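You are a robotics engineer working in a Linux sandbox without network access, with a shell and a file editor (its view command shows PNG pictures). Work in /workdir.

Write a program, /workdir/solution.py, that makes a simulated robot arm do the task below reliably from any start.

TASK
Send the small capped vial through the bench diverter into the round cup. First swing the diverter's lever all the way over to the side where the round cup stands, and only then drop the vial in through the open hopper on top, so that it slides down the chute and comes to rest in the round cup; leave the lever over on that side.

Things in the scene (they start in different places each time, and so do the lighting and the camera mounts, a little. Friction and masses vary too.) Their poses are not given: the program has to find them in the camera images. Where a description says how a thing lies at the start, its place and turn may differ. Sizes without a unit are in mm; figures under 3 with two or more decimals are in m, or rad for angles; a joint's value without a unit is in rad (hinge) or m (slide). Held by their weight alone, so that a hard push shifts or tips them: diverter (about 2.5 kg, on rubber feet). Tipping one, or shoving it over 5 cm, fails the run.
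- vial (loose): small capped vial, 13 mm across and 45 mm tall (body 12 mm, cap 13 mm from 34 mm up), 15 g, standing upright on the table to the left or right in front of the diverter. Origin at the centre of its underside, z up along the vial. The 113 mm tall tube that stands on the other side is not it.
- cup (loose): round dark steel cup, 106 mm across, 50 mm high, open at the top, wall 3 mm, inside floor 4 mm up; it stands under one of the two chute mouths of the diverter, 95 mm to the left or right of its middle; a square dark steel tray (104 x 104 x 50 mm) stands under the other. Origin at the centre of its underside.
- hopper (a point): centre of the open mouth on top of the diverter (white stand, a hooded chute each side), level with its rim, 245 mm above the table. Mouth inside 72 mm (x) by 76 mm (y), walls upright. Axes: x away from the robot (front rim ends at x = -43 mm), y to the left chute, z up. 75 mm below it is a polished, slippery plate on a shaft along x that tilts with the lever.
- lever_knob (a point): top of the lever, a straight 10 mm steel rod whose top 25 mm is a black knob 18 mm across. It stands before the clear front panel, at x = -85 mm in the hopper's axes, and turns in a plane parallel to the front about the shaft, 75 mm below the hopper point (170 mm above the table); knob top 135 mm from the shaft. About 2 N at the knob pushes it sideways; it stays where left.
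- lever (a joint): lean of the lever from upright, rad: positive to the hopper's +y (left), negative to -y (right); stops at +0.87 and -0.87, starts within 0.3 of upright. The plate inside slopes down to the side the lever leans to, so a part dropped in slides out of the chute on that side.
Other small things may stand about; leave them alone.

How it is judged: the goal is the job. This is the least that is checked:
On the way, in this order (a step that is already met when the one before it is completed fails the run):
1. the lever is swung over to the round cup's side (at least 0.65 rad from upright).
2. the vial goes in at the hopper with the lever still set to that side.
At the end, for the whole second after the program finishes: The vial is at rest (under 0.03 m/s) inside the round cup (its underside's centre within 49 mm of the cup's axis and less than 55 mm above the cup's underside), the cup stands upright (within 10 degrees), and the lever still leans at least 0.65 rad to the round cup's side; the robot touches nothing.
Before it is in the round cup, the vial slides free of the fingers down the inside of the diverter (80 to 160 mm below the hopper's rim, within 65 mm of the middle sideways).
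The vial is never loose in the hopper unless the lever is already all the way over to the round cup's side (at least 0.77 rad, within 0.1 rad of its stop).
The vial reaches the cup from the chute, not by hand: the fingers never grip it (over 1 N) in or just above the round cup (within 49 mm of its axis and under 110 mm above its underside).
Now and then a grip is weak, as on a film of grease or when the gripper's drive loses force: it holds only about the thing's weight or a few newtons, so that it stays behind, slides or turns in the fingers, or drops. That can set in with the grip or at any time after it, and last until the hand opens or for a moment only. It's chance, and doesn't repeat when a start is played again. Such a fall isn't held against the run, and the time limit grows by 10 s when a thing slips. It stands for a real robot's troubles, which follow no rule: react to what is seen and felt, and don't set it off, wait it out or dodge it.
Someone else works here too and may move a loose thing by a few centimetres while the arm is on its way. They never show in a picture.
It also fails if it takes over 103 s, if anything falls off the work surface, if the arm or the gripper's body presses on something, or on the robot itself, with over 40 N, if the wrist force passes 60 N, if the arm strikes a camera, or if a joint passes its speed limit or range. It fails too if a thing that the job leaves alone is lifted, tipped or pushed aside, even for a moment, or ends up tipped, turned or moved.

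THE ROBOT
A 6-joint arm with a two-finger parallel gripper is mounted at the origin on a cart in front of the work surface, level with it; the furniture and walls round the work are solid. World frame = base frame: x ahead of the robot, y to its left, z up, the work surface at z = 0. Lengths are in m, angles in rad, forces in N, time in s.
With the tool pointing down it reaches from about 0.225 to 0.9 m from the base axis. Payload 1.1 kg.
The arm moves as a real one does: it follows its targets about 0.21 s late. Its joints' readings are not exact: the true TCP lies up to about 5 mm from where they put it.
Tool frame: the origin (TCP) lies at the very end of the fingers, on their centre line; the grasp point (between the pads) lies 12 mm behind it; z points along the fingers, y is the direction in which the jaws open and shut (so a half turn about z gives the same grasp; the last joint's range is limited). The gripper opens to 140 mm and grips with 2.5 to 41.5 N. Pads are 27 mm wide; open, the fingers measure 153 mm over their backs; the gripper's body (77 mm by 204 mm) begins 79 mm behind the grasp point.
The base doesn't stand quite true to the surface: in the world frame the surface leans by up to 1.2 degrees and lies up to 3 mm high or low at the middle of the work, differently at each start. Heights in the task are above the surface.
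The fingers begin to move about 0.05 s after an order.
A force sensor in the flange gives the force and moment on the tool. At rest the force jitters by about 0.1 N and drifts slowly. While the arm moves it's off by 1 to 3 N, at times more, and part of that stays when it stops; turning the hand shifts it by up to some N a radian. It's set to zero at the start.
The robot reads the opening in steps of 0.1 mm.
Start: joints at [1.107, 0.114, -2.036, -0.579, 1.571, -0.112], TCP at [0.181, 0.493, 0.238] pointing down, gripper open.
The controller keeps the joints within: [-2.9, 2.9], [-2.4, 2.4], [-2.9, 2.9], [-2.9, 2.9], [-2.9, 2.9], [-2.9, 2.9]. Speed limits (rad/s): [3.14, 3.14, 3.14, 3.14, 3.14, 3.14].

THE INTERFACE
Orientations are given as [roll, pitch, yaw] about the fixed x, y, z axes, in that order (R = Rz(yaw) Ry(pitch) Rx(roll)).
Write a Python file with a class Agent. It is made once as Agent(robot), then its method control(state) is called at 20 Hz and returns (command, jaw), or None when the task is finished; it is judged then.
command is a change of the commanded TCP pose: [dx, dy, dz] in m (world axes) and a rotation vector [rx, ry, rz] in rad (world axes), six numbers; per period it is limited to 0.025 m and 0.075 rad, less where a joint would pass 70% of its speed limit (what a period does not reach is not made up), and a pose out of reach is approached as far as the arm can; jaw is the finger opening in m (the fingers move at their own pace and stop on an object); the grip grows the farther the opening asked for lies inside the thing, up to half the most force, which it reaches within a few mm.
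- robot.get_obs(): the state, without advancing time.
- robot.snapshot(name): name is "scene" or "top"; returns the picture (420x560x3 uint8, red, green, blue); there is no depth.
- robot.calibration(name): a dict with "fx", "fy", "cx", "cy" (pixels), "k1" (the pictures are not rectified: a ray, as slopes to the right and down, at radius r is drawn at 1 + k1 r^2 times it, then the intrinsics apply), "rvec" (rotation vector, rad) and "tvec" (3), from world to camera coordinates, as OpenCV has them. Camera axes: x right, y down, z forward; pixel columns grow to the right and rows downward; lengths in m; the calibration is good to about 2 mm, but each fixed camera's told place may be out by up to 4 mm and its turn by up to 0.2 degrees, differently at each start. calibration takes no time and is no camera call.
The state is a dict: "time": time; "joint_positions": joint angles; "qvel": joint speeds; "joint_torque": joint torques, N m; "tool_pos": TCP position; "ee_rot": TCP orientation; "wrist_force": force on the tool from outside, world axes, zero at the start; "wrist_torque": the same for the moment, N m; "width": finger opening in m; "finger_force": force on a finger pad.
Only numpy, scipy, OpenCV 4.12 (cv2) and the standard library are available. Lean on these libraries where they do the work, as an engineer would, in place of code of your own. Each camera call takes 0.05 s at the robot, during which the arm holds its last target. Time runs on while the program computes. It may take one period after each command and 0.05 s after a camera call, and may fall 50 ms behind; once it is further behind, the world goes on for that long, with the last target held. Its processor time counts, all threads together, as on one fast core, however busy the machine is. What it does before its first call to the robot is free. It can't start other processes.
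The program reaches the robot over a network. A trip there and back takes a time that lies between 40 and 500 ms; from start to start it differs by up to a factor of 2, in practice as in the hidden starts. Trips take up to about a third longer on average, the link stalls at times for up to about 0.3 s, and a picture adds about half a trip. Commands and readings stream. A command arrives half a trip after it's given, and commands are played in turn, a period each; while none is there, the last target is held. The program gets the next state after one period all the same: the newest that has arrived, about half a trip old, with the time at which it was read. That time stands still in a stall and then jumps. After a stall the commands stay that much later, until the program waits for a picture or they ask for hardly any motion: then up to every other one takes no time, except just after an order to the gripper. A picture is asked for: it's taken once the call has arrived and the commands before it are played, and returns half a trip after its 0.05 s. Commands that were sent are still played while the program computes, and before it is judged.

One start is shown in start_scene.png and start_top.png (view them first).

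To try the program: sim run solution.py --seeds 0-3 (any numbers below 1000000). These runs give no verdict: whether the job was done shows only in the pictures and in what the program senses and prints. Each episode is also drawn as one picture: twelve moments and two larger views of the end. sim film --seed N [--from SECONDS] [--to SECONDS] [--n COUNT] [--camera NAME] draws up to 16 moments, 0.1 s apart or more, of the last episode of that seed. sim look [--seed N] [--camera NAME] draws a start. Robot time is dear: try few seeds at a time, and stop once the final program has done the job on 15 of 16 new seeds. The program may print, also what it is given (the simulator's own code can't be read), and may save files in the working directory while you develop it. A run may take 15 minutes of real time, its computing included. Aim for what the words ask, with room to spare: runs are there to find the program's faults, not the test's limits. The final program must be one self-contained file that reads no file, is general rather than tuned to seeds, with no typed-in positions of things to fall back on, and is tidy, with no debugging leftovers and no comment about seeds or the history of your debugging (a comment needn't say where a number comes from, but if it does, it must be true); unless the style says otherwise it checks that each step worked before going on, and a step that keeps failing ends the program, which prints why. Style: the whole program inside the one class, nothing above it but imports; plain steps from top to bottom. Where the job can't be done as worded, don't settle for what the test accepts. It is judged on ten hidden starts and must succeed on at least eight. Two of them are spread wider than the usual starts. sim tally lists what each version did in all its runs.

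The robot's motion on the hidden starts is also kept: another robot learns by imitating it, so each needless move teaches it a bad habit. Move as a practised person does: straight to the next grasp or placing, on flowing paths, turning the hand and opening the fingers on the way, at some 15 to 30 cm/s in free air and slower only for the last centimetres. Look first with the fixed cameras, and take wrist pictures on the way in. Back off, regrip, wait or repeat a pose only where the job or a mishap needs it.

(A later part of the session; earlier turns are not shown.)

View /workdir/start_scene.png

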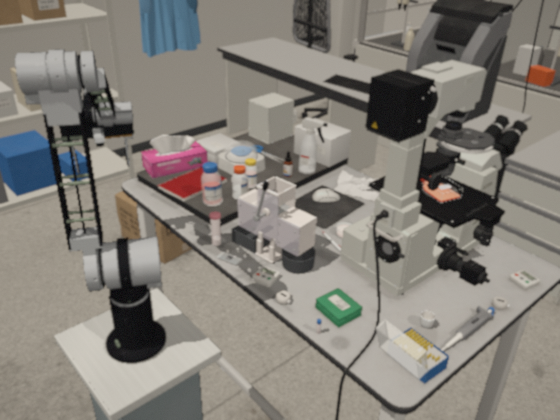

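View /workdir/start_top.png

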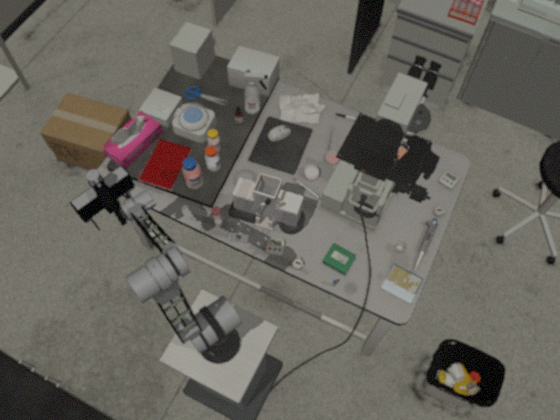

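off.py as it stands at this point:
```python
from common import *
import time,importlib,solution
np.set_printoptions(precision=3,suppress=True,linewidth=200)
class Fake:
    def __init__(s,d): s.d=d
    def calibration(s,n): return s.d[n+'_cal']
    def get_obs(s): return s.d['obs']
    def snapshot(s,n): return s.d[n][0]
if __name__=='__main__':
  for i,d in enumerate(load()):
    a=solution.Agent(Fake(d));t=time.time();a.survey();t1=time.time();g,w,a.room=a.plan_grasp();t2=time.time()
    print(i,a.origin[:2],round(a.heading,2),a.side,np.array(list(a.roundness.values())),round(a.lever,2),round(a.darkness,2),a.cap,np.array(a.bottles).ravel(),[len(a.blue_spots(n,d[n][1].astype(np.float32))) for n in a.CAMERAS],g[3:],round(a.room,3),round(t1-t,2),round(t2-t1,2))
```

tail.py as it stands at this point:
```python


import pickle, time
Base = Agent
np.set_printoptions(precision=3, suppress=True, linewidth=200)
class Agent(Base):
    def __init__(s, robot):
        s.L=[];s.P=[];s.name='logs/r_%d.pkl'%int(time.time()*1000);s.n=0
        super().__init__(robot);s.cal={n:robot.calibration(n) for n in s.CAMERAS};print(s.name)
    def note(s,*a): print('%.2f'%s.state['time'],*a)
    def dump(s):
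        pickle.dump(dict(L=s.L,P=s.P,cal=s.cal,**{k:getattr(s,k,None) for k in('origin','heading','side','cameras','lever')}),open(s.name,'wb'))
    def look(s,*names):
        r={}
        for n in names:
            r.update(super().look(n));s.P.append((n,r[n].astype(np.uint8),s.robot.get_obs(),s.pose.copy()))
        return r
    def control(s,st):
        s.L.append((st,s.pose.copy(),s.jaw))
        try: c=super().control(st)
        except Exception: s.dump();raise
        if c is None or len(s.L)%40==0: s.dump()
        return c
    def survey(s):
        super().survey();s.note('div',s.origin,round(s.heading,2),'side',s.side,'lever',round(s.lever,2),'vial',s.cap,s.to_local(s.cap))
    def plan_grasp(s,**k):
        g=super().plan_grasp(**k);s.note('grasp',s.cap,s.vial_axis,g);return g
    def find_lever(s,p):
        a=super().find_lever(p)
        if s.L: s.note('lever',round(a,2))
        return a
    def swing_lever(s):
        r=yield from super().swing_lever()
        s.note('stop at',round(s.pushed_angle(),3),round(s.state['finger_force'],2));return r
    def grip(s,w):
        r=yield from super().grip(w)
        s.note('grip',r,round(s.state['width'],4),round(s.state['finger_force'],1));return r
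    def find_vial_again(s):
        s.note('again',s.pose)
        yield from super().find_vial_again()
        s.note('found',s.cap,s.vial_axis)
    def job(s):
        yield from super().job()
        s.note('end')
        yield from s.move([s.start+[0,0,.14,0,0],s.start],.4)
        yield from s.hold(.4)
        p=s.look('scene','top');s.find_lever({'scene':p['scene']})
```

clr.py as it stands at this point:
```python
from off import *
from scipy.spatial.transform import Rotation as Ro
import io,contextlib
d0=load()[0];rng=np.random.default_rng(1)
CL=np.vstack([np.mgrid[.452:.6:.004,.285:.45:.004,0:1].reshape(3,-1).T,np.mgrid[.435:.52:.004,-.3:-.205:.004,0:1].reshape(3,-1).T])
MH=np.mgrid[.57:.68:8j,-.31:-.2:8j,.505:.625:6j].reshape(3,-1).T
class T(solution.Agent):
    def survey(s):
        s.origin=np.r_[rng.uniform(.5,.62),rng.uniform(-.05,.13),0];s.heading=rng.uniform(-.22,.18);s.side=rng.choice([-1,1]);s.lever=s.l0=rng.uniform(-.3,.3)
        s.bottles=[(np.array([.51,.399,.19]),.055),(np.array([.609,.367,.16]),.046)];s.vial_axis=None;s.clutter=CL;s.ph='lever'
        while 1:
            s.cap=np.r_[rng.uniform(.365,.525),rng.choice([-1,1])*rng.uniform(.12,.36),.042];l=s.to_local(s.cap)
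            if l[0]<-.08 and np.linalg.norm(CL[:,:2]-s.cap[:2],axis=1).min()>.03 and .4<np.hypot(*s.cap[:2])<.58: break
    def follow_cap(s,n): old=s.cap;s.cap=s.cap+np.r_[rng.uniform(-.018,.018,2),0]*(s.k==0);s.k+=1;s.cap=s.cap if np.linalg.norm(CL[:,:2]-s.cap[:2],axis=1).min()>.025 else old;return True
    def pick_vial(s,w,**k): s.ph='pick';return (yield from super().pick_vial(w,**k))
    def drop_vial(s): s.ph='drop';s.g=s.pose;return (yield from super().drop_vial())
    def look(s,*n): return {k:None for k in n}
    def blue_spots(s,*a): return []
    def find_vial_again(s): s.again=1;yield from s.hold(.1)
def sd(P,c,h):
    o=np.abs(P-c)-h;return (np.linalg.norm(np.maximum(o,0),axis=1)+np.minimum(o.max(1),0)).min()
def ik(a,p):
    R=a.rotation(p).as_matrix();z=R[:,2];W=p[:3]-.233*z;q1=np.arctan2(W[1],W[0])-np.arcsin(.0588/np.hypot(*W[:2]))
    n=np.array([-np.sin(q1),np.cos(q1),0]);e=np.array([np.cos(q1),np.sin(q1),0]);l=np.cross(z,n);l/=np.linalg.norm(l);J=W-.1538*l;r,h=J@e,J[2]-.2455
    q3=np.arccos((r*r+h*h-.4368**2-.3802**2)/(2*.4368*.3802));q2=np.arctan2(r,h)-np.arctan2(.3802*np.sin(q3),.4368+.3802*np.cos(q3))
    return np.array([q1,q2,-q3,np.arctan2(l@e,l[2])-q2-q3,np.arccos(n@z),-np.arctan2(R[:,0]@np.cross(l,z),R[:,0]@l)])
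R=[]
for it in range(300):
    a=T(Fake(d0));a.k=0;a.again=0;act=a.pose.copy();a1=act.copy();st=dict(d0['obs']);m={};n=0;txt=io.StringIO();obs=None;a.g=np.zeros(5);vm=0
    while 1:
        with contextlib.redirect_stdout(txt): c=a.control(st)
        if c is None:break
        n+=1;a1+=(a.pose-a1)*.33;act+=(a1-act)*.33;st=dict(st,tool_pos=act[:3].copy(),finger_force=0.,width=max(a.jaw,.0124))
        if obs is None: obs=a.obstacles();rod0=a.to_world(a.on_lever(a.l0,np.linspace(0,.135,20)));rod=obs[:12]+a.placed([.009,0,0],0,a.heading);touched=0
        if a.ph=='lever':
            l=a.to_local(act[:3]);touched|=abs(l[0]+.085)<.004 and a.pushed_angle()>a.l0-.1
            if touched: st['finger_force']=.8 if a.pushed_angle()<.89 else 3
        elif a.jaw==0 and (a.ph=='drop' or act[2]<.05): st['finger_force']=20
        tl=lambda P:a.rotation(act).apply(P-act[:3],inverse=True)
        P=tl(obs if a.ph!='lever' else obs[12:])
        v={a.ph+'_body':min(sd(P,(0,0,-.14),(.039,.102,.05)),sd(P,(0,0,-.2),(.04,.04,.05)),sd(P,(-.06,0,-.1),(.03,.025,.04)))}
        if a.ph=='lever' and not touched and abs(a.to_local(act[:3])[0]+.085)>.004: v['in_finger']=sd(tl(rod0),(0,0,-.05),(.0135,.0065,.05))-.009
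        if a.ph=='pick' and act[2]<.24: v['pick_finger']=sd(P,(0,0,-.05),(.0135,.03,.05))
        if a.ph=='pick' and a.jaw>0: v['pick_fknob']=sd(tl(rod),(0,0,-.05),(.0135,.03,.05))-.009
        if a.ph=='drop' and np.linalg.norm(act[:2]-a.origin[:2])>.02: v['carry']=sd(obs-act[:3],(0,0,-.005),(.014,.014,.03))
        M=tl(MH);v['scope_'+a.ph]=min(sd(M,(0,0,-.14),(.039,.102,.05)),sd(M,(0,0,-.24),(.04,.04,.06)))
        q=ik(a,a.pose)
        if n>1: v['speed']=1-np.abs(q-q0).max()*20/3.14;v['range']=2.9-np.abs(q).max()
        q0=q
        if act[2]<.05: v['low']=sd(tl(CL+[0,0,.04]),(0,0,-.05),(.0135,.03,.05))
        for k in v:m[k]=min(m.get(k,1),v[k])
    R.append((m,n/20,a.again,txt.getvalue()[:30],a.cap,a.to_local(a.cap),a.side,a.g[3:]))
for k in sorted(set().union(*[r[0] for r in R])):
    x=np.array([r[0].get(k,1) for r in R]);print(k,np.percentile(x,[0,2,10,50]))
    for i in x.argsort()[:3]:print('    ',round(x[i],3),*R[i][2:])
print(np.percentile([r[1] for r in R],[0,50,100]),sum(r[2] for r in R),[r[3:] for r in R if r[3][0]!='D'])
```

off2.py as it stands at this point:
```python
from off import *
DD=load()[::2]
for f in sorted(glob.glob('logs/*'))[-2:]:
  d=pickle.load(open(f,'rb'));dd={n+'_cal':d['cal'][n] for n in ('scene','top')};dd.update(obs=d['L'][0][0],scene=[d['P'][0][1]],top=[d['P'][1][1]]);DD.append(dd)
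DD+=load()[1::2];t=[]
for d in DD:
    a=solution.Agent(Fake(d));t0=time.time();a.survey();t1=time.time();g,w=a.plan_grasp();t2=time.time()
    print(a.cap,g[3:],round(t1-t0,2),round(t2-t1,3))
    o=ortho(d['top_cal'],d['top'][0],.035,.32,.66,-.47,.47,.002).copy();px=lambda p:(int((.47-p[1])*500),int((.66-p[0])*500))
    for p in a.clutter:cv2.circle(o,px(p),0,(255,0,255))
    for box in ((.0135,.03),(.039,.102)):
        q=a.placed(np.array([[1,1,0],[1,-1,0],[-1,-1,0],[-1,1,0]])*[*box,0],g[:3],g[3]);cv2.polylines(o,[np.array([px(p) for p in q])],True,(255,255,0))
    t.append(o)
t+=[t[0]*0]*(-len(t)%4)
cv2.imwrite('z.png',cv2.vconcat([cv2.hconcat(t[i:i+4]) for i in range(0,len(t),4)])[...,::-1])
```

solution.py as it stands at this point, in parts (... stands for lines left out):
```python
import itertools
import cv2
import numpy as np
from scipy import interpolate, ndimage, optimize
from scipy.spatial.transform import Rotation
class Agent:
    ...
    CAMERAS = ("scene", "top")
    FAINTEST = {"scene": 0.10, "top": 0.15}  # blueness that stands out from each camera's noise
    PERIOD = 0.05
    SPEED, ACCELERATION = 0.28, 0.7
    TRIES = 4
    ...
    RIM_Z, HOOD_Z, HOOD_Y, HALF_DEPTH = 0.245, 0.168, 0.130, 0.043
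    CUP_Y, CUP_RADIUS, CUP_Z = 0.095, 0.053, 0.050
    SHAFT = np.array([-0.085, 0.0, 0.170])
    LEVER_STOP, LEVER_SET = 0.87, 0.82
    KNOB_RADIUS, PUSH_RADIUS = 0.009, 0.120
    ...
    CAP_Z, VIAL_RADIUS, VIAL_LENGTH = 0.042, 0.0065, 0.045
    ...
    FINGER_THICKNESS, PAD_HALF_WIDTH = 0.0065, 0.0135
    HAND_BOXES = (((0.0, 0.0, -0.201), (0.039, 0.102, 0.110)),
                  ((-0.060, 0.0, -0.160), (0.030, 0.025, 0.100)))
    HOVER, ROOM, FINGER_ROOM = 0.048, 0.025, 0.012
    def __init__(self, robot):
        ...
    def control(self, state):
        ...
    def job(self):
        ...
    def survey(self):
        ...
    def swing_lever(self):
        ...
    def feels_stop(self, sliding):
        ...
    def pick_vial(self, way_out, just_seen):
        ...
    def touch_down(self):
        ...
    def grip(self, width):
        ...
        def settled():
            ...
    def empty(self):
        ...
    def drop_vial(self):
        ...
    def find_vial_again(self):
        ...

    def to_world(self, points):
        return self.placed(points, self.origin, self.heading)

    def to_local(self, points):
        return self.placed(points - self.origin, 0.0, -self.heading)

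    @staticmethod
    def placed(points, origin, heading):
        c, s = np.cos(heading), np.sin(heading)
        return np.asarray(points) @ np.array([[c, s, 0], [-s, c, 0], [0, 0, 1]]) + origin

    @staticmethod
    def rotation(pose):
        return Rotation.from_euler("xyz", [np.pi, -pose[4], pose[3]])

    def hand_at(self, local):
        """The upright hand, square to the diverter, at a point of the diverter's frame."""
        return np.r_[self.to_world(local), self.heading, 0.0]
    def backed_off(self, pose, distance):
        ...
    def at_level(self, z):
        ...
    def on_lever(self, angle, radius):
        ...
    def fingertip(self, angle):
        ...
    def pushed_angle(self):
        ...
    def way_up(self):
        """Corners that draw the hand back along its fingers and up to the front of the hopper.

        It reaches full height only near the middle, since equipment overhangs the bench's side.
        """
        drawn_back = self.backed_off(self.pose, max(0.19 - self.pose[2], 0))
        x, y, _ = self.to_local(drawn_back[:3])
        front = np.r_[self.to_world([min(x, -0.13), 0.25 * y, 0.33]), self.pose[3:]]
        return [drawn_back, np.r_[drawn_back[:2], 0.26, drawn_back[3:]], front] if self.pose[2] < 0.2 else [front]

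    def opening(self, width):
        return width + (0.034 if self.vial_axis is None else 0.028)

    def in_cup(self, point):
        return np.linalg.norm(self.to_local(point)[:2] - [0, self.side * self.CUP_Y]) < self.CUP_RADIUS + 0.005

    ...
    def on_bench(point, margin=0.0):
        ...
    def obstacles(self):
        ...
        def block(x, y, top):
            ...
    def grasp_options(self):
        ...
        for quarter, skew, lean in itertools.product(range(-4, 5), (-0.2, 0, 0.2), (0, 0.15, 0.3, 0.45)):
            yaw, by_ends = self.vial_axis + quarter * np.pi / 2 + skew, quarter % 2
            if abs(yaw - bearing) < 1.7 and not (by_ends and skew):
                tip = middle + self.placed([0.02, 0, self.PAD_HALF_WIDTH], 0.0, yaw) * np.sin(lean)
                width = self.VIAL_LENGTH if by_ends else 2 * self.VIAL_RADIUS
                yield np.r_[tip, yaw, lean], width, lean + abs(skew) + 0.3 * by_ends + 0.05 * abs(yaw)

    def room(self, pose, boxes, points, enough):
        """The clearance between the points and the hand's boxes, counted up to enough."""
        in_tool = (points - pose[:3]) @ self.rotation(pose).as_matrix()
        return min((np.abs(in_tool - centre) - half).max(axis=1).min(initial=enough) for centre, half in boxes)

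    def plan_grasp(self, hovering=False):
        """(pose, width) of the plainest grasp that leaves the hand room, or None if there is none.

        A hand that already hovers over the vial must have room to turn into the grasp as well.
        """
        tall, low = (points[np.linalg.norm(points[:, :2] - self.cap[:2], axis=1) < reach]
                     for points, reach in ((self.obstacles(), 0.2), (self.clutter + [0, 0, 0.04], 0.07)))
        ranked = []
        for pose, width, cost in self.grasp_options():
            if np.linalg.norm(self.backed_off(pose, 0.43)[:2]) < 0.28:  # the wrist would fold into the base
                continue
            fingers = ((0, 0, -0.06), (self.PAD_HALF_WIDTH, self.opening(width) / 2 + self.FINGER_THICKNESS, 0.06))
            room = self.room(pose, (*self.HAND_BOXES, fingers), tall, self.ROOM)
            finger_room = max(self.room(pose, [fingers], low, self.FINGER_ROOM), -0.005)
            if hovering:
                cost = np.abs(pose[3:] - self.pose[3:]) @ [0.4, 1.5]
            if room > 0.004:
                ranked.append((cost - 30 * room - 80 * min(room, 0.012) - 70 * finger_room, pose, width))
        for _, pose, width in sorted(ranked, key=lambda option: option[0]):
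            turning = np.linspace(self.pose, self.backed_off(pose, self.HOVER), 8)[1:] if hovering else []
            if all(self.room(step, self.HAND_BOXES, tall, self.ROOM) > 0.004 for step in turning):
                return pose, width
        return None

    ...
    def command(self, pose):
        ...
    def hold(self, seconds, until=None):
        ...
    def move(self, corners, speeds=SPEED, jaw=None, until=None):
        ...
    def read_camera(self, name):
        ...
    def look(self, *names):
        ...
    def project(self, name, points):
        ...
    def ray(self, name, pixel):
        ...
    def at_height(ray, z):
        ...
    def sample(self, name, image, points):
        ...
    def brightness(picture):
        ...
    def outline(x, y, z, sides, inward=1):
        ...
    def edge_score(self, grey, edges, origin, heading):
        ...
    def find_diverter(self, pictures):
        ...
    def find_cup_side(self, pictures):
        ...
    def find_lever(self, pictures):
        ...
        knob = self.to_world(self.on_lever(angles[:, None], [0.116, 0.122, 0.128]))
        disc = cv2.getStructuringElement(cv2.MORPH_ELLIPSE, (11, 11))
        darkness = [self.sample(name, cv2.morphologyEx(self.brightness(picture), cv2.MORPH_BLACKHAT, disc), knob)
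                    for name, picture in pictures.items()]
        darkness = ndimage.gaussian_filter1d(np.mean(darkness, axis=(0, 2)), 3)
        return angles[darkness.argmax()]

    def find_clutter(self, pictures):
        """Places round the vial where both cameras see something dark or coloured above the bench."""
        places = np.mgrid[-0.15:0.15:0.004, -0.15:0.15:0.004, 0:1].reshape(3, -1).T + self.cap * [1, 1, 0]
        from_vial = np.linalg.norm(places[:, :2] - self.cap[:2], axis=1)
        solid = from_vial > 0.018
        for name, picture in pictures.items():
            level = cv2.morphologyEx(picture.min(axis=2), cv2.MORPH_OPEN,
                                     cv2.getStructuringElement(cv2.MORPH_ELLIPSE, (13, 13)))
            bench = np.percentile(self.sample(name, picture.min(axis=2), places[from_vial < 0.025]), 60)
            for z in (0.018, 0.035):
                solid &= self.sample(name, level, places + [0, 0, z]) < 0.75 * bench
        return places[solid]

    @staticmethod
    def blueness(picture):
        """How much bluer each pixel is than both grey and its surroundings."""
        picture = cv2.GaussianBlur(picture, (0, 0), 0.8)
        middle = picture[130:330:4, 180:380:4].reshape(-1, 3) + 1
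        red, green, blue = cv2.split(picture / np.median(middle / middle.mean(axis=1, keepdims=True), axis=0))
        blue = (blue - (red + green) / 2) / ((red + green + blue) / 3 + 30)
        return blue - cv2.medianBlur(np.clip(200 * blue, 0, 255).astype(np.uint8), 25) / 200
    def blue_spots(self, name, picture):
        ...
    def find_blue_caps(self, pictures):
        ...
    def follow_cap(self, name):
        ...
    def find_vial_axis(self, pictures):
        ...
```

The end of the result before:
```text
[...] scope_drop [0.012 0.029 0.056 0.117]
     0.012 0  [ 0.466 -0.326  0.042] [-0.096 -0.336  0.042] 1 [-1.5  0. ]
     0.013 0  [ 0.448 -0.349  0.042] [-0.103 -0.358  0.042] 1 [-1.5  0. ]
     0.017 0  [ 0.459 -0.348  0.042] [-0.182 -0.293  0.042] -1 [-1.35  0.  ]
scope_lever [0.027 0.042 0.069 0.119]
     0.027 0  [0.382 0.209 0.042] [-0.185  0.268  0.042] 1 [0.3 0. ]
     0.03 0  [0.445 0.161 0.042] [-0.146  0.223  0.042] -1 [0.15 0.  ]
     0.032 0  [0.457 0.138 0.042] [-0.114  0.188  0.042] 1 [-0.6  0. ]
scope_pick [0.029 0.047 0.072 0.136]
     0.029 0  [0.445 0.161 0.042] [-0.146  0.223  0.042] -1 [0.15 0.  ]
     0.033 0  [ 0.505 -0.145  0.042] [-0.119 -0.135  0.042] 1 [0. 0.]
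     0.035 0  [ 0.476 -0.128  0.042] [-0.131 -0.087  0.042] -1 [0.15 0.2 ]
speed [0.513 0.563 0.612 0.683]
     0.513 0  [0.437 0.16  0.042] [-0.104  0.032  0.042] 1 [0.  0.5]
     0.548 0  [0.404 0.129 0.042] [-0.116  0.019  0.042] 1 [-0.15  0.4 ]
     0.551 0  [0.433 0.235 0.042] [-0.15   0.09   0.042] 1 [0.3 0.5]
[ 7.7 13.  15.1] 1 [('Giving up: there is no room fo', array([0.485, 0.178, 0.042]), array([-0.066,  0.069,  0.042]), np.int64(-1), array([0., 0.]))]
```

```bash
cd /workdir; python3 - <<'E'
s=open('solution.py').read()
a=s.index('        front = np.r_[self.to_world([min');b=s.index('    def opening')
s=s[:a]+'''        side, front = (np.r_[self.to_world([min(x, -0.14), share * y, z]), self.pose[3:]]
                       for share, z in ((1, 0.265), (0.25, 0.33)))
        return [drawn_back, side, front] if self.pose[2] < 0.2 else [front]

'''+s[b:]
open('solution.py','w').write(s)
E
python3 clr.py | grep -v '^    '; awk 'length>120' solution.py; cat solution.py tail.py > dev.py; sim run dev.py --seeds 106 | grep -v drawn;  sim run solution.py --seeds 200-207 | grep -v drawn
```

```text
carry [0.004 0.011 0.025 0.039]
drop_body [0.012 0.018 0.025 0.039]
in_finger [0.009 0.01  0.012 0.017]
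lever_body [0.097 0.097 0.097 0.097]
low [0.005 0.012 0.015 0.041]
pick_body [0.012 0.018 0.024 0.034]
pick_finger [0.01  0.018 0.04  0.074]
pick_fknob [0.013 0.022 0.027 0.038]
range [0.146 0.19  0.334 0.513]
scope_drop [0.017 0.044 0.057 0.117]
scope_lever [0.027 0.042 0.069 0.119]
scope_pick [0.029 0.047 0.072 0.136]
speed [0.513 0.562 0.612 0.683]
[ 7.7  13.   15.15] 1 [('Giving up: there is no room fo', array([0.485, 0.178, 0.042]), array([-0.066,  0.069,  0.042]), np.int64(-1), array([0., 0.]))]
seed 106: ran (25.0 s, 0.34 s of it while the program computed)
  peaks (forces smoothed over 0.04 s; joint_speed as a share of its limit): {'wrist_N': 16.6, 'joint_speed': 0.38}
  printed:
    logs/r_1799221376253.pkl
    0.00 lever -0.21
    0.00 div [0.521 0.042 0.   ] -0.02 side -1 lever -0.21 vial [ 0.447 -0.327  0.035] [-0.065 -0.371  0.035]
    7.94 stop at 0.925 1.34
    7.94 grasp [ 0.447 -0.327  0.035] None (array([ 0.447, -0.327,  0.024,  1.2  ,  0.   ]), 0.013)
    13.38 grip True 0.0128 11.1
    Done: the vial was let go in the hopper and is not on the bench; the cup's wall may hide it.
    18.62 end
    22.01 lever 0.9
1 run
seed 200: ran (21.02 s, 0.28 s of it while the program computed)
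  peaks (forces smoothed over 0.04 s; joint_speed as a share of its limit): {'wrist_N': 17.11, 'joint_speed': 0.27}
  printed:
    Done: the vial was let go in the hopper and is not on the bench; the cup's wall may hide it.
seed 201: ran (19.44 s, 0.26 s of it while the program computed)
  peaks (forces smoothed over 0.04 s; joint_speed as a share of its limit): {'wrist_N': 14.2, 'joint_speed': 0.29}
  printed:
    Done: the vial was let go in the hopper and is not on the bench; the cup's wall may hide it.
seed 202: ran (19.94 s, 0.27 s of it while the program computed)
  peaks (forces smoothed over 0.04 s; joint_speed as a share of its limit): {'wrist_N': 19.02, 'joint_speed': 0.28}
  printed:
    Done: the vial was let go in the hopper and is not on the bench; the cup's wall may hide it.
seed 203: ran (19.62 s, 0.27 s of it while the program computed)
  peaks (forces smoothed over 0.04 s; joint_speed as a share of its limit): {'wrist_N': 19.92, 'joint_speed': 0.26}; upsets: ['vial was moved 23 mm at 9.7 s']
  printed:
    Done: the vial is in the round cup.
seed 204: ran (19.08 s, 0.3 s of it while the program computed)
  peaks (forces smoothed over 0.04 s; joint_speed as a share of its limit): {'wrist_N': 11.5, 'joint_speed': 0.32}
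  printed:
    Done: the vial was let go in the hopper and is not on the bench; the cup's wall may hide it.
seed 205: ran (20.33 s, 0.28 s of it while the program computed)
  peaks (forces smoothed over 0.04 s; joint_speed as a share of its limit): {'wrist_N': 13.89, 'joint_speed': 0.28}; upsets: ['vial was moved 21 mm at 9.7 s']
  printed:
    Done: the vial was let go in the hopper and is not on the bench; the cup's wall may hide it.
seed 206: ran (18.88 s, 0.23 s of it while the program computed)
  peaks (forces smoothed over 0.04 s; joint_speed as a share of its limit): {'wrist_N': 16.05, 'joint_speed': 0.27}; upsets: ['vial was moved 22 mm at 9.6 s']
  printed:
    Done: the vial was let go in the hopper and is not on the bench; the cup's wall may hide it.
seed 207: stopped at 10.71 s: the force at the wrist passed 60 N (10.71 s, 0.28 s of it while the program computed)
  peaks (forces smoothed over 0.04 s; joint_speed as a share of its limit): {'wrist_N': 65.81, 'joint_speed': 0.24}; upsets: ['vial was moved 16 mm at 8.0 s']
8 run
```

```bash
cd /workdir; sed -i 's/len(s.L)%40==0/len(s.L)%40==0 or (s.pose[2]<.1 and len(s.L)%4==0)/' dev.py; sim run dev.py --seeds 207;python3 -c "
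import cv2,glob,os,pickle,numpy as np
np.set_printoptions(precision=3,suppress=True)
b=cv2.imread(max(glob.glob('pics/*207.png'),key=os.path.getmtime))
cv2.imwrite('z.png',cv2.hconcat([cv2.resize(b[800:1040,x:x+240],None,fx=4,fy=4,interpolation=cv2.INTER_CUBIC) for x in (170,770)]))
d=pickle.load(open(sorted(glob.glob('logs/*'))[-1],'rb'))
for s,p,j in d['L'][-20:]: print('%.2f'%s['time'],s['tool_pos'],p,s['wrist_force'].round(0),'%.1f'%s['finger_force'])"
```

View /workdir/z.png

```text
seed 207: stopped at 10.76 s: the force at the wrist passed 60 N (10.76 s, 0.36 s of it while the program computed)
  peaks (forces smoothed over 0.04 s; joint_speed as a share of its limit): {'wrist_N': 67.02, 'joint_speed': 0.24}; upsets: ['vial was moved 16 mm at 8.1 s']
  printed:
    logs/r_1799221478204.pkl
    0.00 lever -0.18
    0.00 div [0.544 0.105 0.   ] 0.02 side 1 lever -0.18 vial [0.401 0.346 0.044] [-0.138  0.244  0.044]
    6.67 stop at 0.863 1.71
    6.67 grasp [0.401 0.346 0.044] None (array([0.401, 0.346, 0.028, 0.3  , 0.   ]), 0.013)
    8.79 grasp [0.422 0.35  0.044] None (array([0.423, 0.35 , 0.028, 0.45 , 0.1  ]), 0.013)
seed 207 drawn, picture: /workdir/pics/film_82_207.png
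1 run
9.57 [0.401 0.347 0.078] [0.404 0.346 0.076 0.321 0.014] [-1. -1.  0.] 0.0
9.59 [0.401 0.347 0.078] [0.406 0.347 0.075 0.337 0.024] [-1. -1.  0.] 0.0
9.63 [0.402 0.347 0.078] [0.408 0.347 0.075 0.357 0.038] [-1. -1. -0.] 0.0
9.68 [0.402 0.347 0.077] [0.411 0.347 0.074 0.382 0.054] [-1. -1.  0.] 0.0
9.78 [0.401 0.347 0.077] [0.414 0.348 0.073 0.405 0.07 ] [-1. -1. -0.] 0.0
9.83 [0.402 0.347 0.077] [0.416 0.348 0.072 0.424 0.083] [-1. -1.  0.] 0.0
9.88 [0.402 0.347 0.077] [0.417 0.348 0.07  0.438 0.092] [-1. -1. -0.] 0.0
9.93 [0.402 0.347 0.077] [0.419 0.348 0.069 0.447 0.098] [-2. -1.  0.] 0.0
9.99 [0.403 0.347 0.076] [0.419 0.348 0.067 0.45  0.1  ] [-2. -1. -0.] 0.0
10.04 [0.404 0.347 0.076] [0.419 0.348 0.064 0.45  0.1  ] [-2. -1. -0.] 0.0
10.09 [0.406 0.348 0.076] [0.42  0.349 0.06  0.45  0.1  ] [-2. -2. -0.] 0.0
10.10 [0.406 0.348 0.076] [0.42  0.349 0.055 0.45  0.1  ] [-2. -1.  0.] 0.0
10.18 [0.41  0.348 0.075] [0.421 0.349 0.049 0.45  0.1  ] [-3. -1. -0.] 0.0
10.22 [0.411 0.348 0.074] [0.421 0.349 0.044 0.45  0.1  ] [-3. -1. -1.] 0.0
10.27 [0.413 0.348 0.073] [0.422 0.35  0.04  0.45  0.1  ] [-2. -1. -1.] 0.0
10.32 [0.415 0.348 0.071] [0.422 0.35  0.035 0.45  0.1  ] [-2. -2. -0.] 0.0
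10.38 [0.416 0.348 0.069] [0.422 0.35  0.032 0.45  0.1  ] [-2. -1. -0.] 0.0
10.43 [0.417 0.349 0.068] [0.423 0.35  0.029 0.45  0.1  ] [-2. -2.  0.] 0.0
10.47 [0.418 0.349 0.067] [0.423 0.35  0.028 0.45  0.1  ] [-3. -2.  0.] 0.0
10.52 [0.419 0.349 0.064] [0.423 0.35  0.028 0.45  0.1  ] [-2. -2.  0.] 0.0
```

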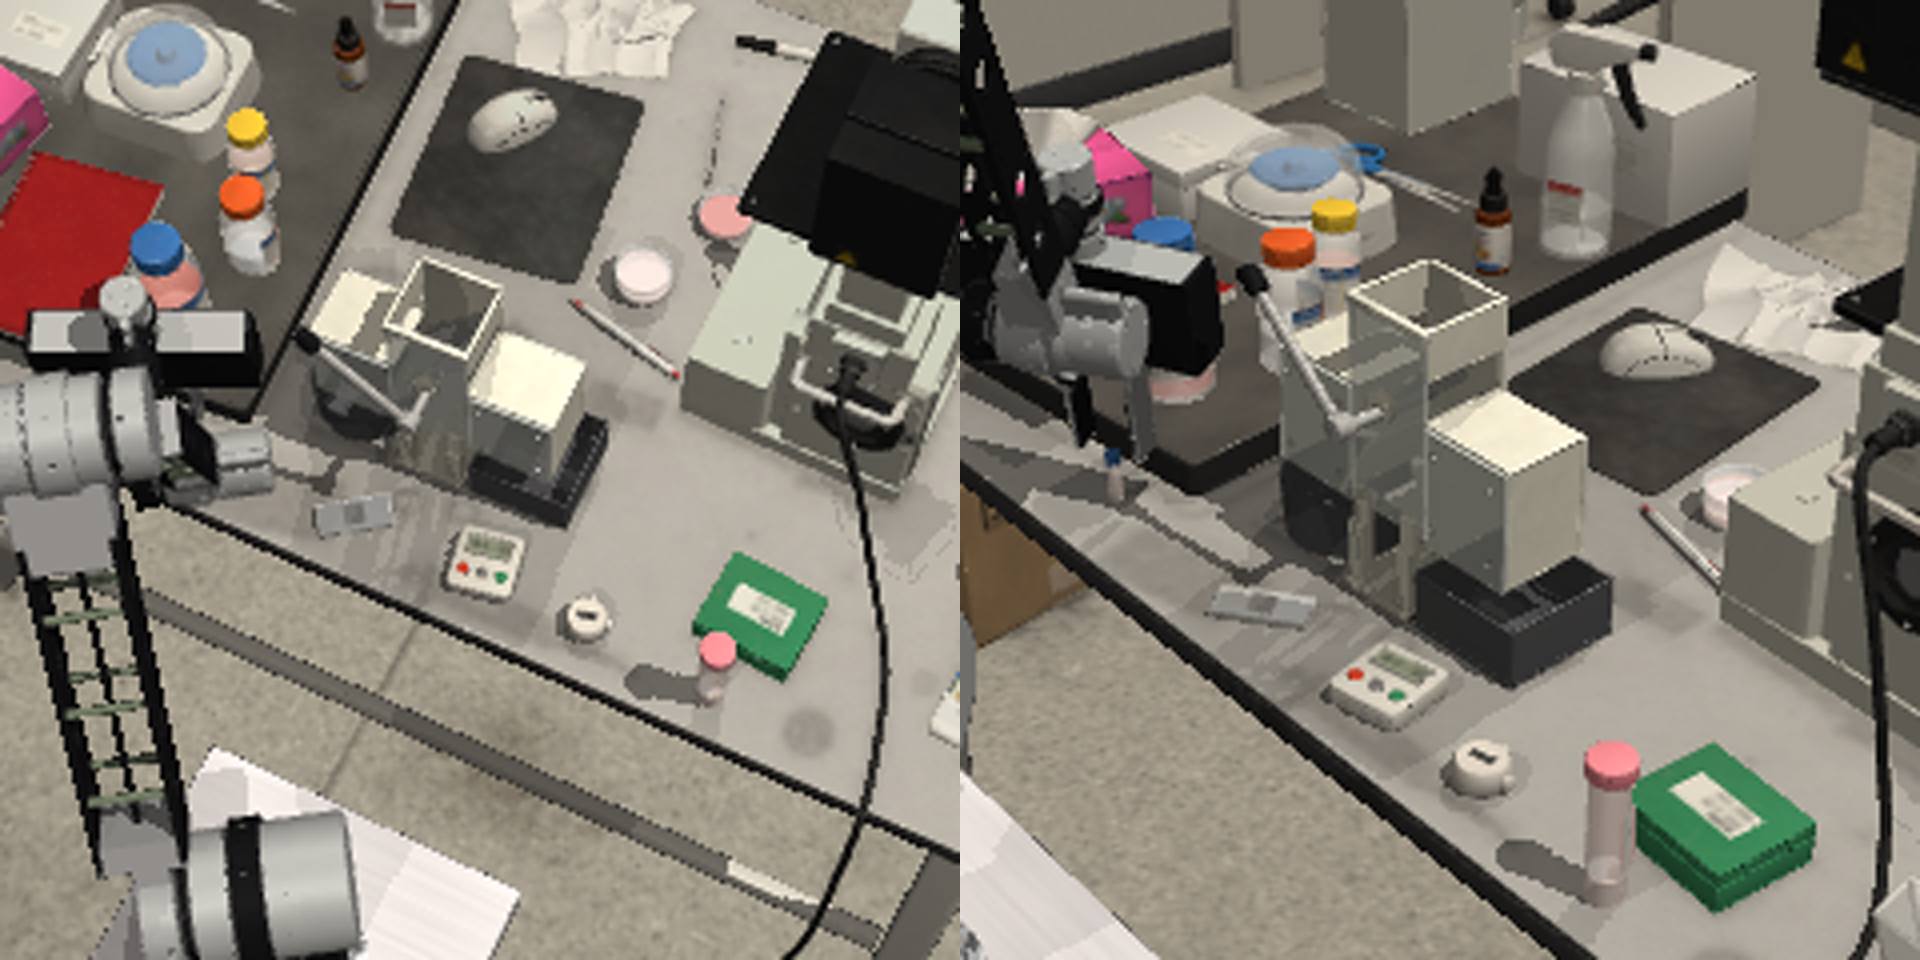

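```bash
cd /workdir; cat > dbg.py <<'E'
from off import *
import sys
f=sorted(glob.glob('logs/*'))[-1]
d=pickle.load(open(f,'rb'));dd={n+'_cal':d['cal'][n] for n in ('scene','top')};dd.update(obs=d['L'][0][0],scene=[d['P'][0][1]],top=[d['P'][1][1]])
a=solution.Agent(Fake(dd));a.survey();print(a.bottles,a.cap);g0,w=a.plan_grasp();a.pose=a.backed_off(g0,.048);print(g0)
dd['scene']=[d['P'][2][1]];a.follow_cap('scene');g,w=a.plan_grasp(hovering=True);print(a.cap,g)
fing=[((0,0,-.06),(.0135,.03,.06))];print(a.room(g,fing,a.clutter+[0,0,.04],.1),a.room(g,a.HAND_BOXES,a.obstacles(),.1))
t=[]
for n,z in(('scene',.045),('top',.045),('top',0)):
    X,Y=np.meshgrid(np.arange(.58,.32,-.0004),np.arange(.47,.22,-.0004),indexing='ij');uv=a.project(n,np.dstack([X,Y,X*0+z])).astype(np.float32)
    o=cv2.remap(a.first[n].astype(np.uint8),uv[...,0],uv[...,1],cv2.INTER_CUBIC);px=lambda p:(int((.47-p[1])*2500),int((.58-p[0])*2500))
    for p in a.clutter:cv2.circle(o,px(p),1,(255,0,255))
    for box in ((.0135,.03),(.039,.102)):
        q=a.placed(np.array([[1,1,0],[1,-1,0],[-1,-1,0],[-1,1,0]])*[*box,0],g[:3],g[3]);cv2.polylines(o,[np.array([px(p) for p in q])],True,(255,255,0))
    for c,r in a.bottles: cv2.circle(o,px(c),int(r*2500),(0,255,0))
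    t.append(o)
cv2.imwrite('z.png',cv2.hconcat(t)[...,::-1])
E
python3 dbg.py
```

View /workdir/z.png

```text
[(array([0.515, 0.397, 0.185]), np.float64(0.053836487714136294)), (array([0.613, 0.366, 0.157]), np.float64(0.04538419903343141)), (array([0.694, 0.406, 0.144]), np.float64(0.04041876790094551))] [0.401 0.346 0.044]
[0.401 0.346 0.028 0.3   0.   ]
[0.422 0.35  0.044] [0.423 0.35  0.028 0.45  0.1  ]
0.003962109607259763 0.019651236993908514
```

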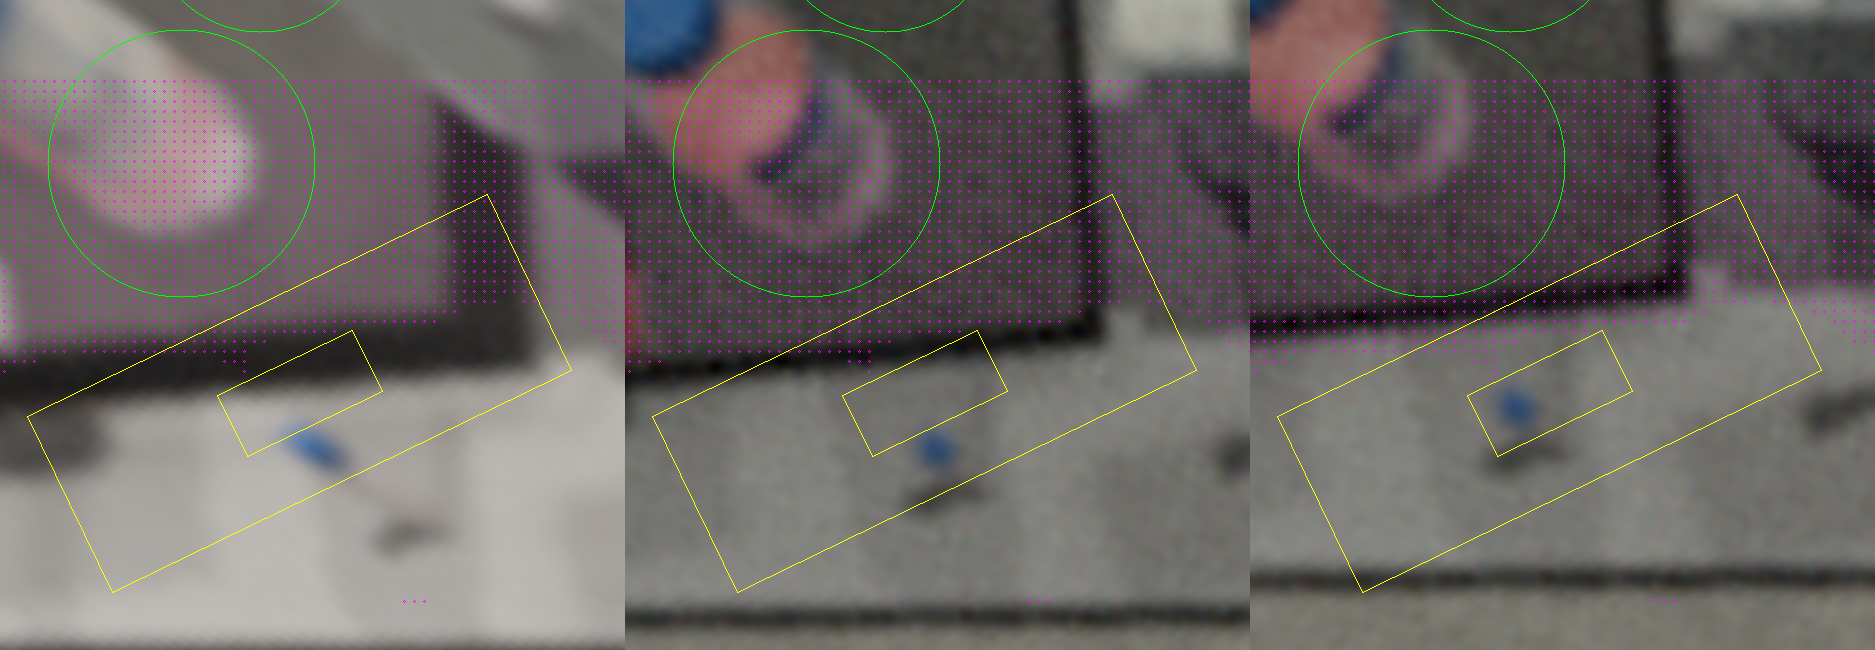

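```bash
cd /workdir; python3 - <<'E'
s=open('solution.py').read()
a=s.index("    def find_clutter");b=s.index("    @staticmethod\n    def blueness")
s=s[:a]+'''    def find_clutter(self, pictures):
        """Points round the vial, at fingertip height, that both cameras see dark or coloured."""
        places = np.mgrid[-0.15:0.15:0.004, -0.15:0.15:0.004, 0:1].reshape(3, -1).T + self.cap * [1, 1, 0]
        from_vial = np.linalg.norm(places[:, :2] - self.cap[:2], axis=1)
        solid = from_vial > 0.018
        for name, picture in pictures.items():
            level = picture.min(axis=2)
            bench = float(np.percentile(self.sample(name, level, places[from_vial < 0.025]), 60))
            # The vial is painted out, and white labels are filled in.
            ends = np.round(self.project(name, self.cap * [[1, 1, 1], [1, 1, 0]])).astype(int)
            level = cv2.line(level, *ends, bench, 6)
            level = cv2.morphologyEx(level, cv2.MORPH_OPEN, cv2.getStructuringElement(cv2.MORPH_ELLIPSE, (13, 13)))
            solid &= self.sample(name, level, places + [0, 0, 0.032]) < 0.72 * bench
        return np.vstack([places[solid] + [0, 0, z] for z in (0.035, 0.05)])

'''+s[b:]
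s=s.replace("(self.clutter + [0, 0, 0.04], 0.07)","(self.clutter, 0.06)").replace("self.FINGER_ROOM), -0.005)","self.FINGER_ROOM), -0.01)").replace("70 * finger_room","90 * finger_room")
s=s.replace('''            fingers = ((0, 0, -0.06), (self.PAD_HALF_WIDTH, self.opening(width) / 2 + self.FINGER_THICKNESS, 0.06))
            room = self.room(pose, (*self.HAND_BOXES, fingers), tall, self.ROOM)
            finger_room = max(self.room(pose, [fingers], low, self.FINGER_ROOM), -0.01)
''','''            room = self.room(pose, (*self.HAND_BOXES, *self.fingers(width)), tall, self.ROOM)
            finger_room = self.room(pose, self.fingers(width), low, self.FINGER_ROOM)
''').replace('''                return pose, width
        return None''','''                # Beside clutter, the pads may take the vial a little off their middle.
                slid = [pose + np.r_[self.placed([step, 0, 0], 0.0, pose[3]), 0, 0] for step in (0, -0.004, 0.004)]
                rooms = [self.room(option, self.fingers(width), low, self.FINGER_ROOM) for option in slid]
                return slid[np.argmax(np.add(rooms, [0.002, 0, 0]))], width
        return None''').replace('''    def room(self''','''    def fingers(self, width):
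        """The box round the fingers when they are open for a thing of this width."""
        return [((0, 0, -0.06), (self.PAD_HALF_WIDTH, self.opening(width) / 2 + self.FINGER_THICKNESS, 0.06))]

    def room(self''')
open('solution.py','w').write(s)
c=open('clr.py').read().replace("s.clutter=CL","s.clutter=CL+[0,0,.04]");open('clr.py','w').write(c)
E
sed -i 's/a.clutter+\[0,0,.04\]/a.clutter/' dbg.py; python3 dbg.py; cp z.png z1.png; sed -i "s/glob('logs\/\*'))\[-2:\]/glob('logs\/*'))[-4:]/" off2.py; python3 off2.py | cut -d']' -f2 | tr '\n' ' '
```

View /workdir/z1.png

View /workdir/z.png

```text
[(array([0.515, 0.397, 0.185]), np.float64(0.053836487714136294)), (array([0.613, 0.366, 0.157]), np.float64(0.04538419903343141)), (array([0.694, 0.406, 0.144]), np.float64(0.04041876790094551))] [0.401 0.346 0.044]
[0.401 0.346 0.028 0.3   0.   ]
[0.422 0.35  0.044] [0.42  0.349 0.028 0.15  0.2  ]
0.0036983459888132644 0.02588492541929511
 [0.3 0.   [0.6 0.   [0.9 0.   [0.9 0.   [0.3 0.   [0.3 0.   [-0.3  0.   [0.3 0.   [-0.3  0.   [-0.3  0.2  [0.15 0.    [0.3 0.   [-1.2  0.   [-0.3  0.2  [1.2 0.   [0.3 0.   [0.15 0.    [-0.15  0.2   [-1.2  0.   [0.3 0.   [0.3 0.   [-0.15  0.    [0.3 0.   [-0.3  0.   [-0.3  0.   [0.3 0.   [-0.15  0.    [-0.15  0.
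```

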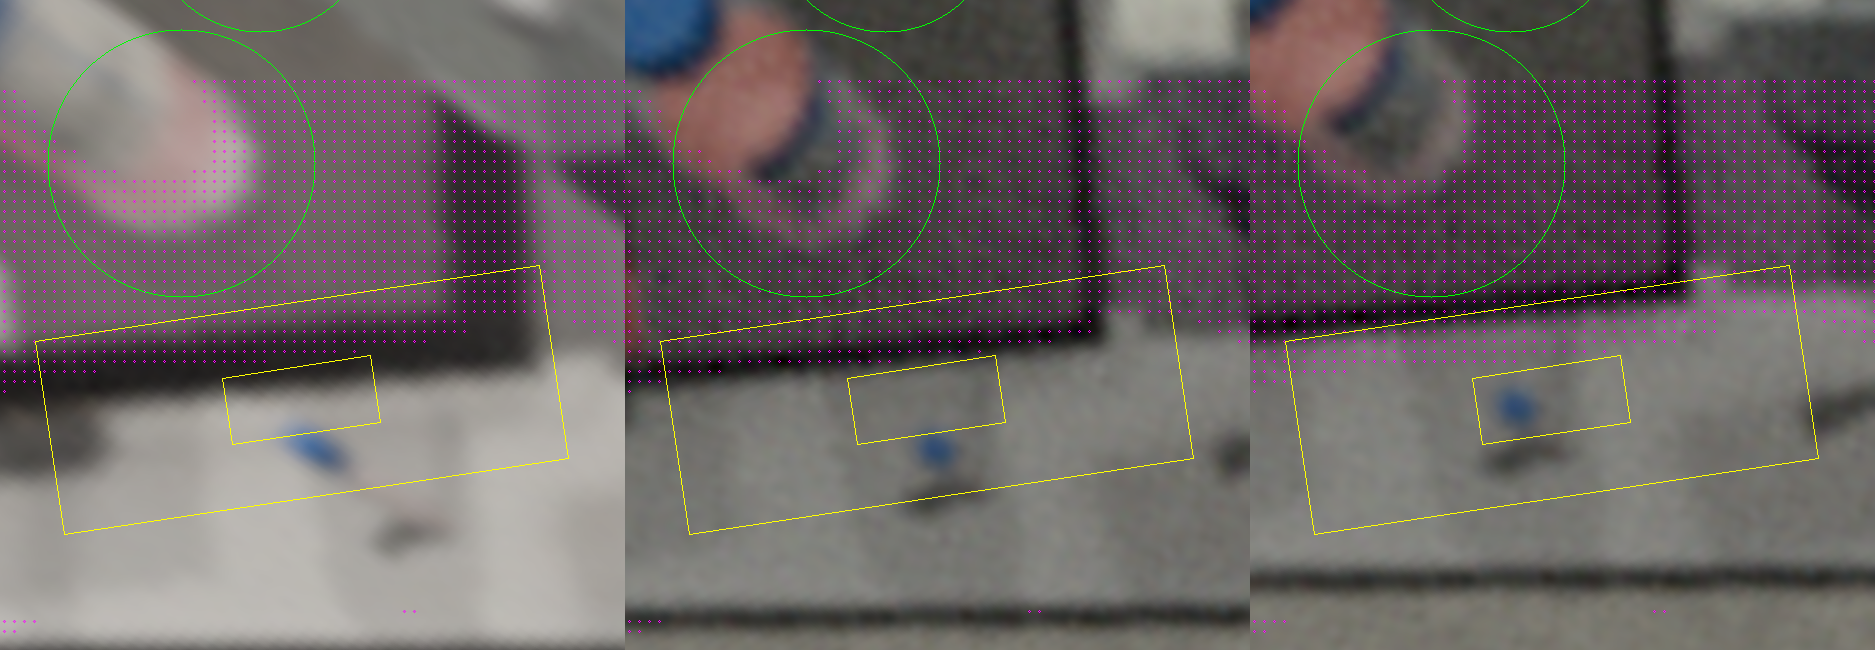

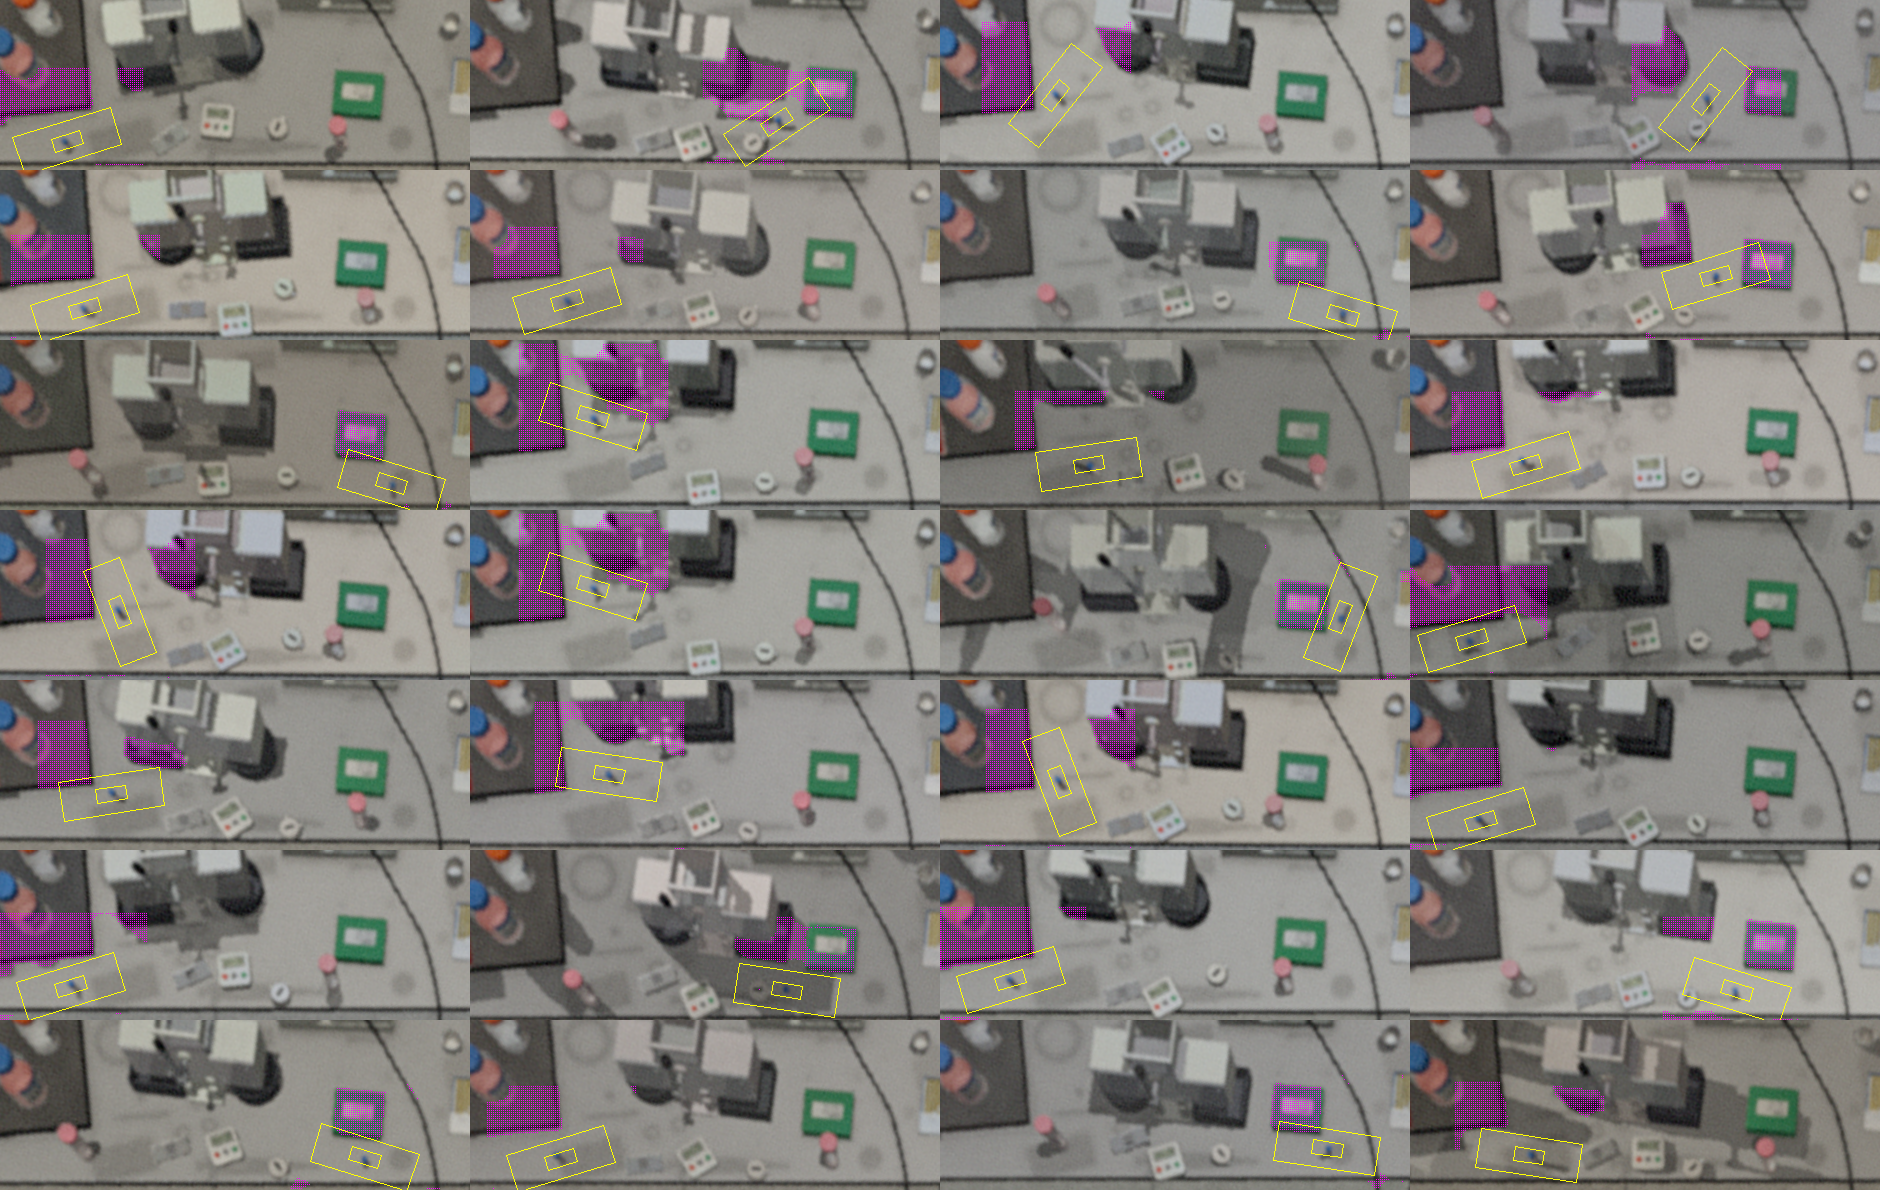

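```bash
cd /workdir; python3 - <<'E'
s=open('solution.py').read()
a=s.index("                slid = [");b=s.index("        return None\n\n    # ------------------------------------------------------------------ motion")
s=s[:a]+'''                steps = np.linspace(-0.006, 0.006, 5)
                slid = [pose + np.r_[self.placed([step, 0, 0], 0.0, pose[3]), 0, 0] for step in steps]
                rooms = [self.room(option, self.fingers(width), low, self.FINGER_ROOM) for option in slid]
                return slid[np.argmax(rooms - 0.5 * np.abs(steps))], width
'''+s[b:]
open('solution.py','w').write(s)
E
python3 clr.py | grep -v '^    ' | tr '\n' ' '; awk 'length>120' solution.py; sim run solution.py --seeds 207 | grep -v drawn;  sim run solution.py --seeds 300-307 | grep -v drawn
```

```text
carry [0.004 0.011 0.025 0.039] drop_body [0.012 0.018 0.025 0.039] in_finger [0.009 0.01  0.012 0.017] lever_body [0.097 0.097 0.097 0.097] low [0.005 0.012 0.015 0.041] pick_body [0.012 0.016 0.024 0.034] pick_finger [0.01  0.018 0.04  0.074] pick_fknob [0.013 0.022 0.027 0.038] range [0.146 0.19  0.333 0.513] scope_drop [0.017 0.044 0.057 0.117] scope_lever [0.027 0.042 0.069 0.119] scope_pick [0.029 0.047 0.072 0.136] speed [0.513 0.562 0.613 0.683] [ 7.7  13.   15.15] 1 [('Giving up: there is no room fo', array([0.485, 0.178, 0.042]), array([-0.066,  0.069,  0.042]), np.int64(-1), array([0., 0.]))] seed 207: ran (18.42 s, 0.26 s of it while the program computed)
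  peaks (forces smoothed over 0.04 s; joint_speed as a share of its limit): {'wrist_N': 10.66, 'joint_speed': 0.24}; upsets: ['vial was moved 16 mm at 8.0 s']
  printed:
    Done: the vial was let go in the hopper and is not on the bench; the cup's wall may hide it.
1 run
seed 300: ran (18.83 s, 0.29 s of it while the program computed)
  peaks (forces smoothed over 0.04 s; joint_speed as a share of its limit): {'wrist_N': 14.62, 'joint_speed': 0.32}; upsets: ['vial was moved 15 mm at 9.3 s']
  printed:
    Done: the vial was let go in the hopper and is not on the bench; the cup's wall may hide it.
seed 301: ran (19.02 s, 0.3 s of it while the program computed)
  peaks (forces smoothed over 0.04 s; joint_speed as a share of its limit): {'wrist_N': 15.06, 'joint_speed': 0.25}; upsets: ['vial was moved 23 mm at 9.1 s']
  printed:
    Done: the vial is in the round cup.
seed 302: ran (18.14 s, 0.32 s of it while the program computed)
  peaks (forces smoothed over 0.04 s; joint_speed as a share of its limit): {'wrist_N': 14.89, 'joint_speed': 0.32}; upsets: ['vial was moved 35 mm at 8.4 s']
  printed:
    Done: the vial is in the round cup.
seed 303: ran (17.54 s, 0.3 s of it while the program computed)
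  peaks (forces smoothed over 0.04 s; joint_speed as a share of its limit): {'wrist_N': 11.77, 'joint_speed': 0.38}
  printed:
    Done: the vial was let go in the hopper and is not on the bench; the cup's wall may hide it.
seed 304: ran (18.57 s, 0.25 s of it while the program computed)
  peaks (forces smoothed over 0.04 s; joint_speed as a share of its limit): {'wrist_N': 15.31, 'joint_speed': 0.38}
  printed:
    Done: the vial was let go in the hopper and is not on the bench; the cup's wall may hide it.
seed 305: ran (24.12 s, 0.23 s of it while the program computed)
  peaks (forces smoothed over 0.04 s; joint_speed as a share of its limit): {'wrist_N': 13.12, 'joint_speed': 0.29}; upsets: ['vial was moved 32 mm at 13.1 s']
  printed:
    Done: the vial was let go in the hopper and is not on the bench; the cup's wall may hide it.
seed 306: ran (19.27 s, 0.22 s of it while the program computed)
  peaks (forces smoothed over 0.04 s; joint_speed as a share of its limit): {'wrist_N': 14.13, 'joint_speed': 0.27}; upsets: ['vial was moved 31 mm at 2.2 s']
  printed:
    Done: the vial is in the round cup.
seed 307: ran (18.34 s, 0.28 s of it while the program computed)
  peaks (forces smoothed over 0.04 s; joint_speed as a share of its limit): {'wrist_N': 12.14, 'joint_speed': 0.28}
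  printed:
    Done: the vial was let go in the hopper and is not on the bench; the cup's wall may hide it.
8 run
```

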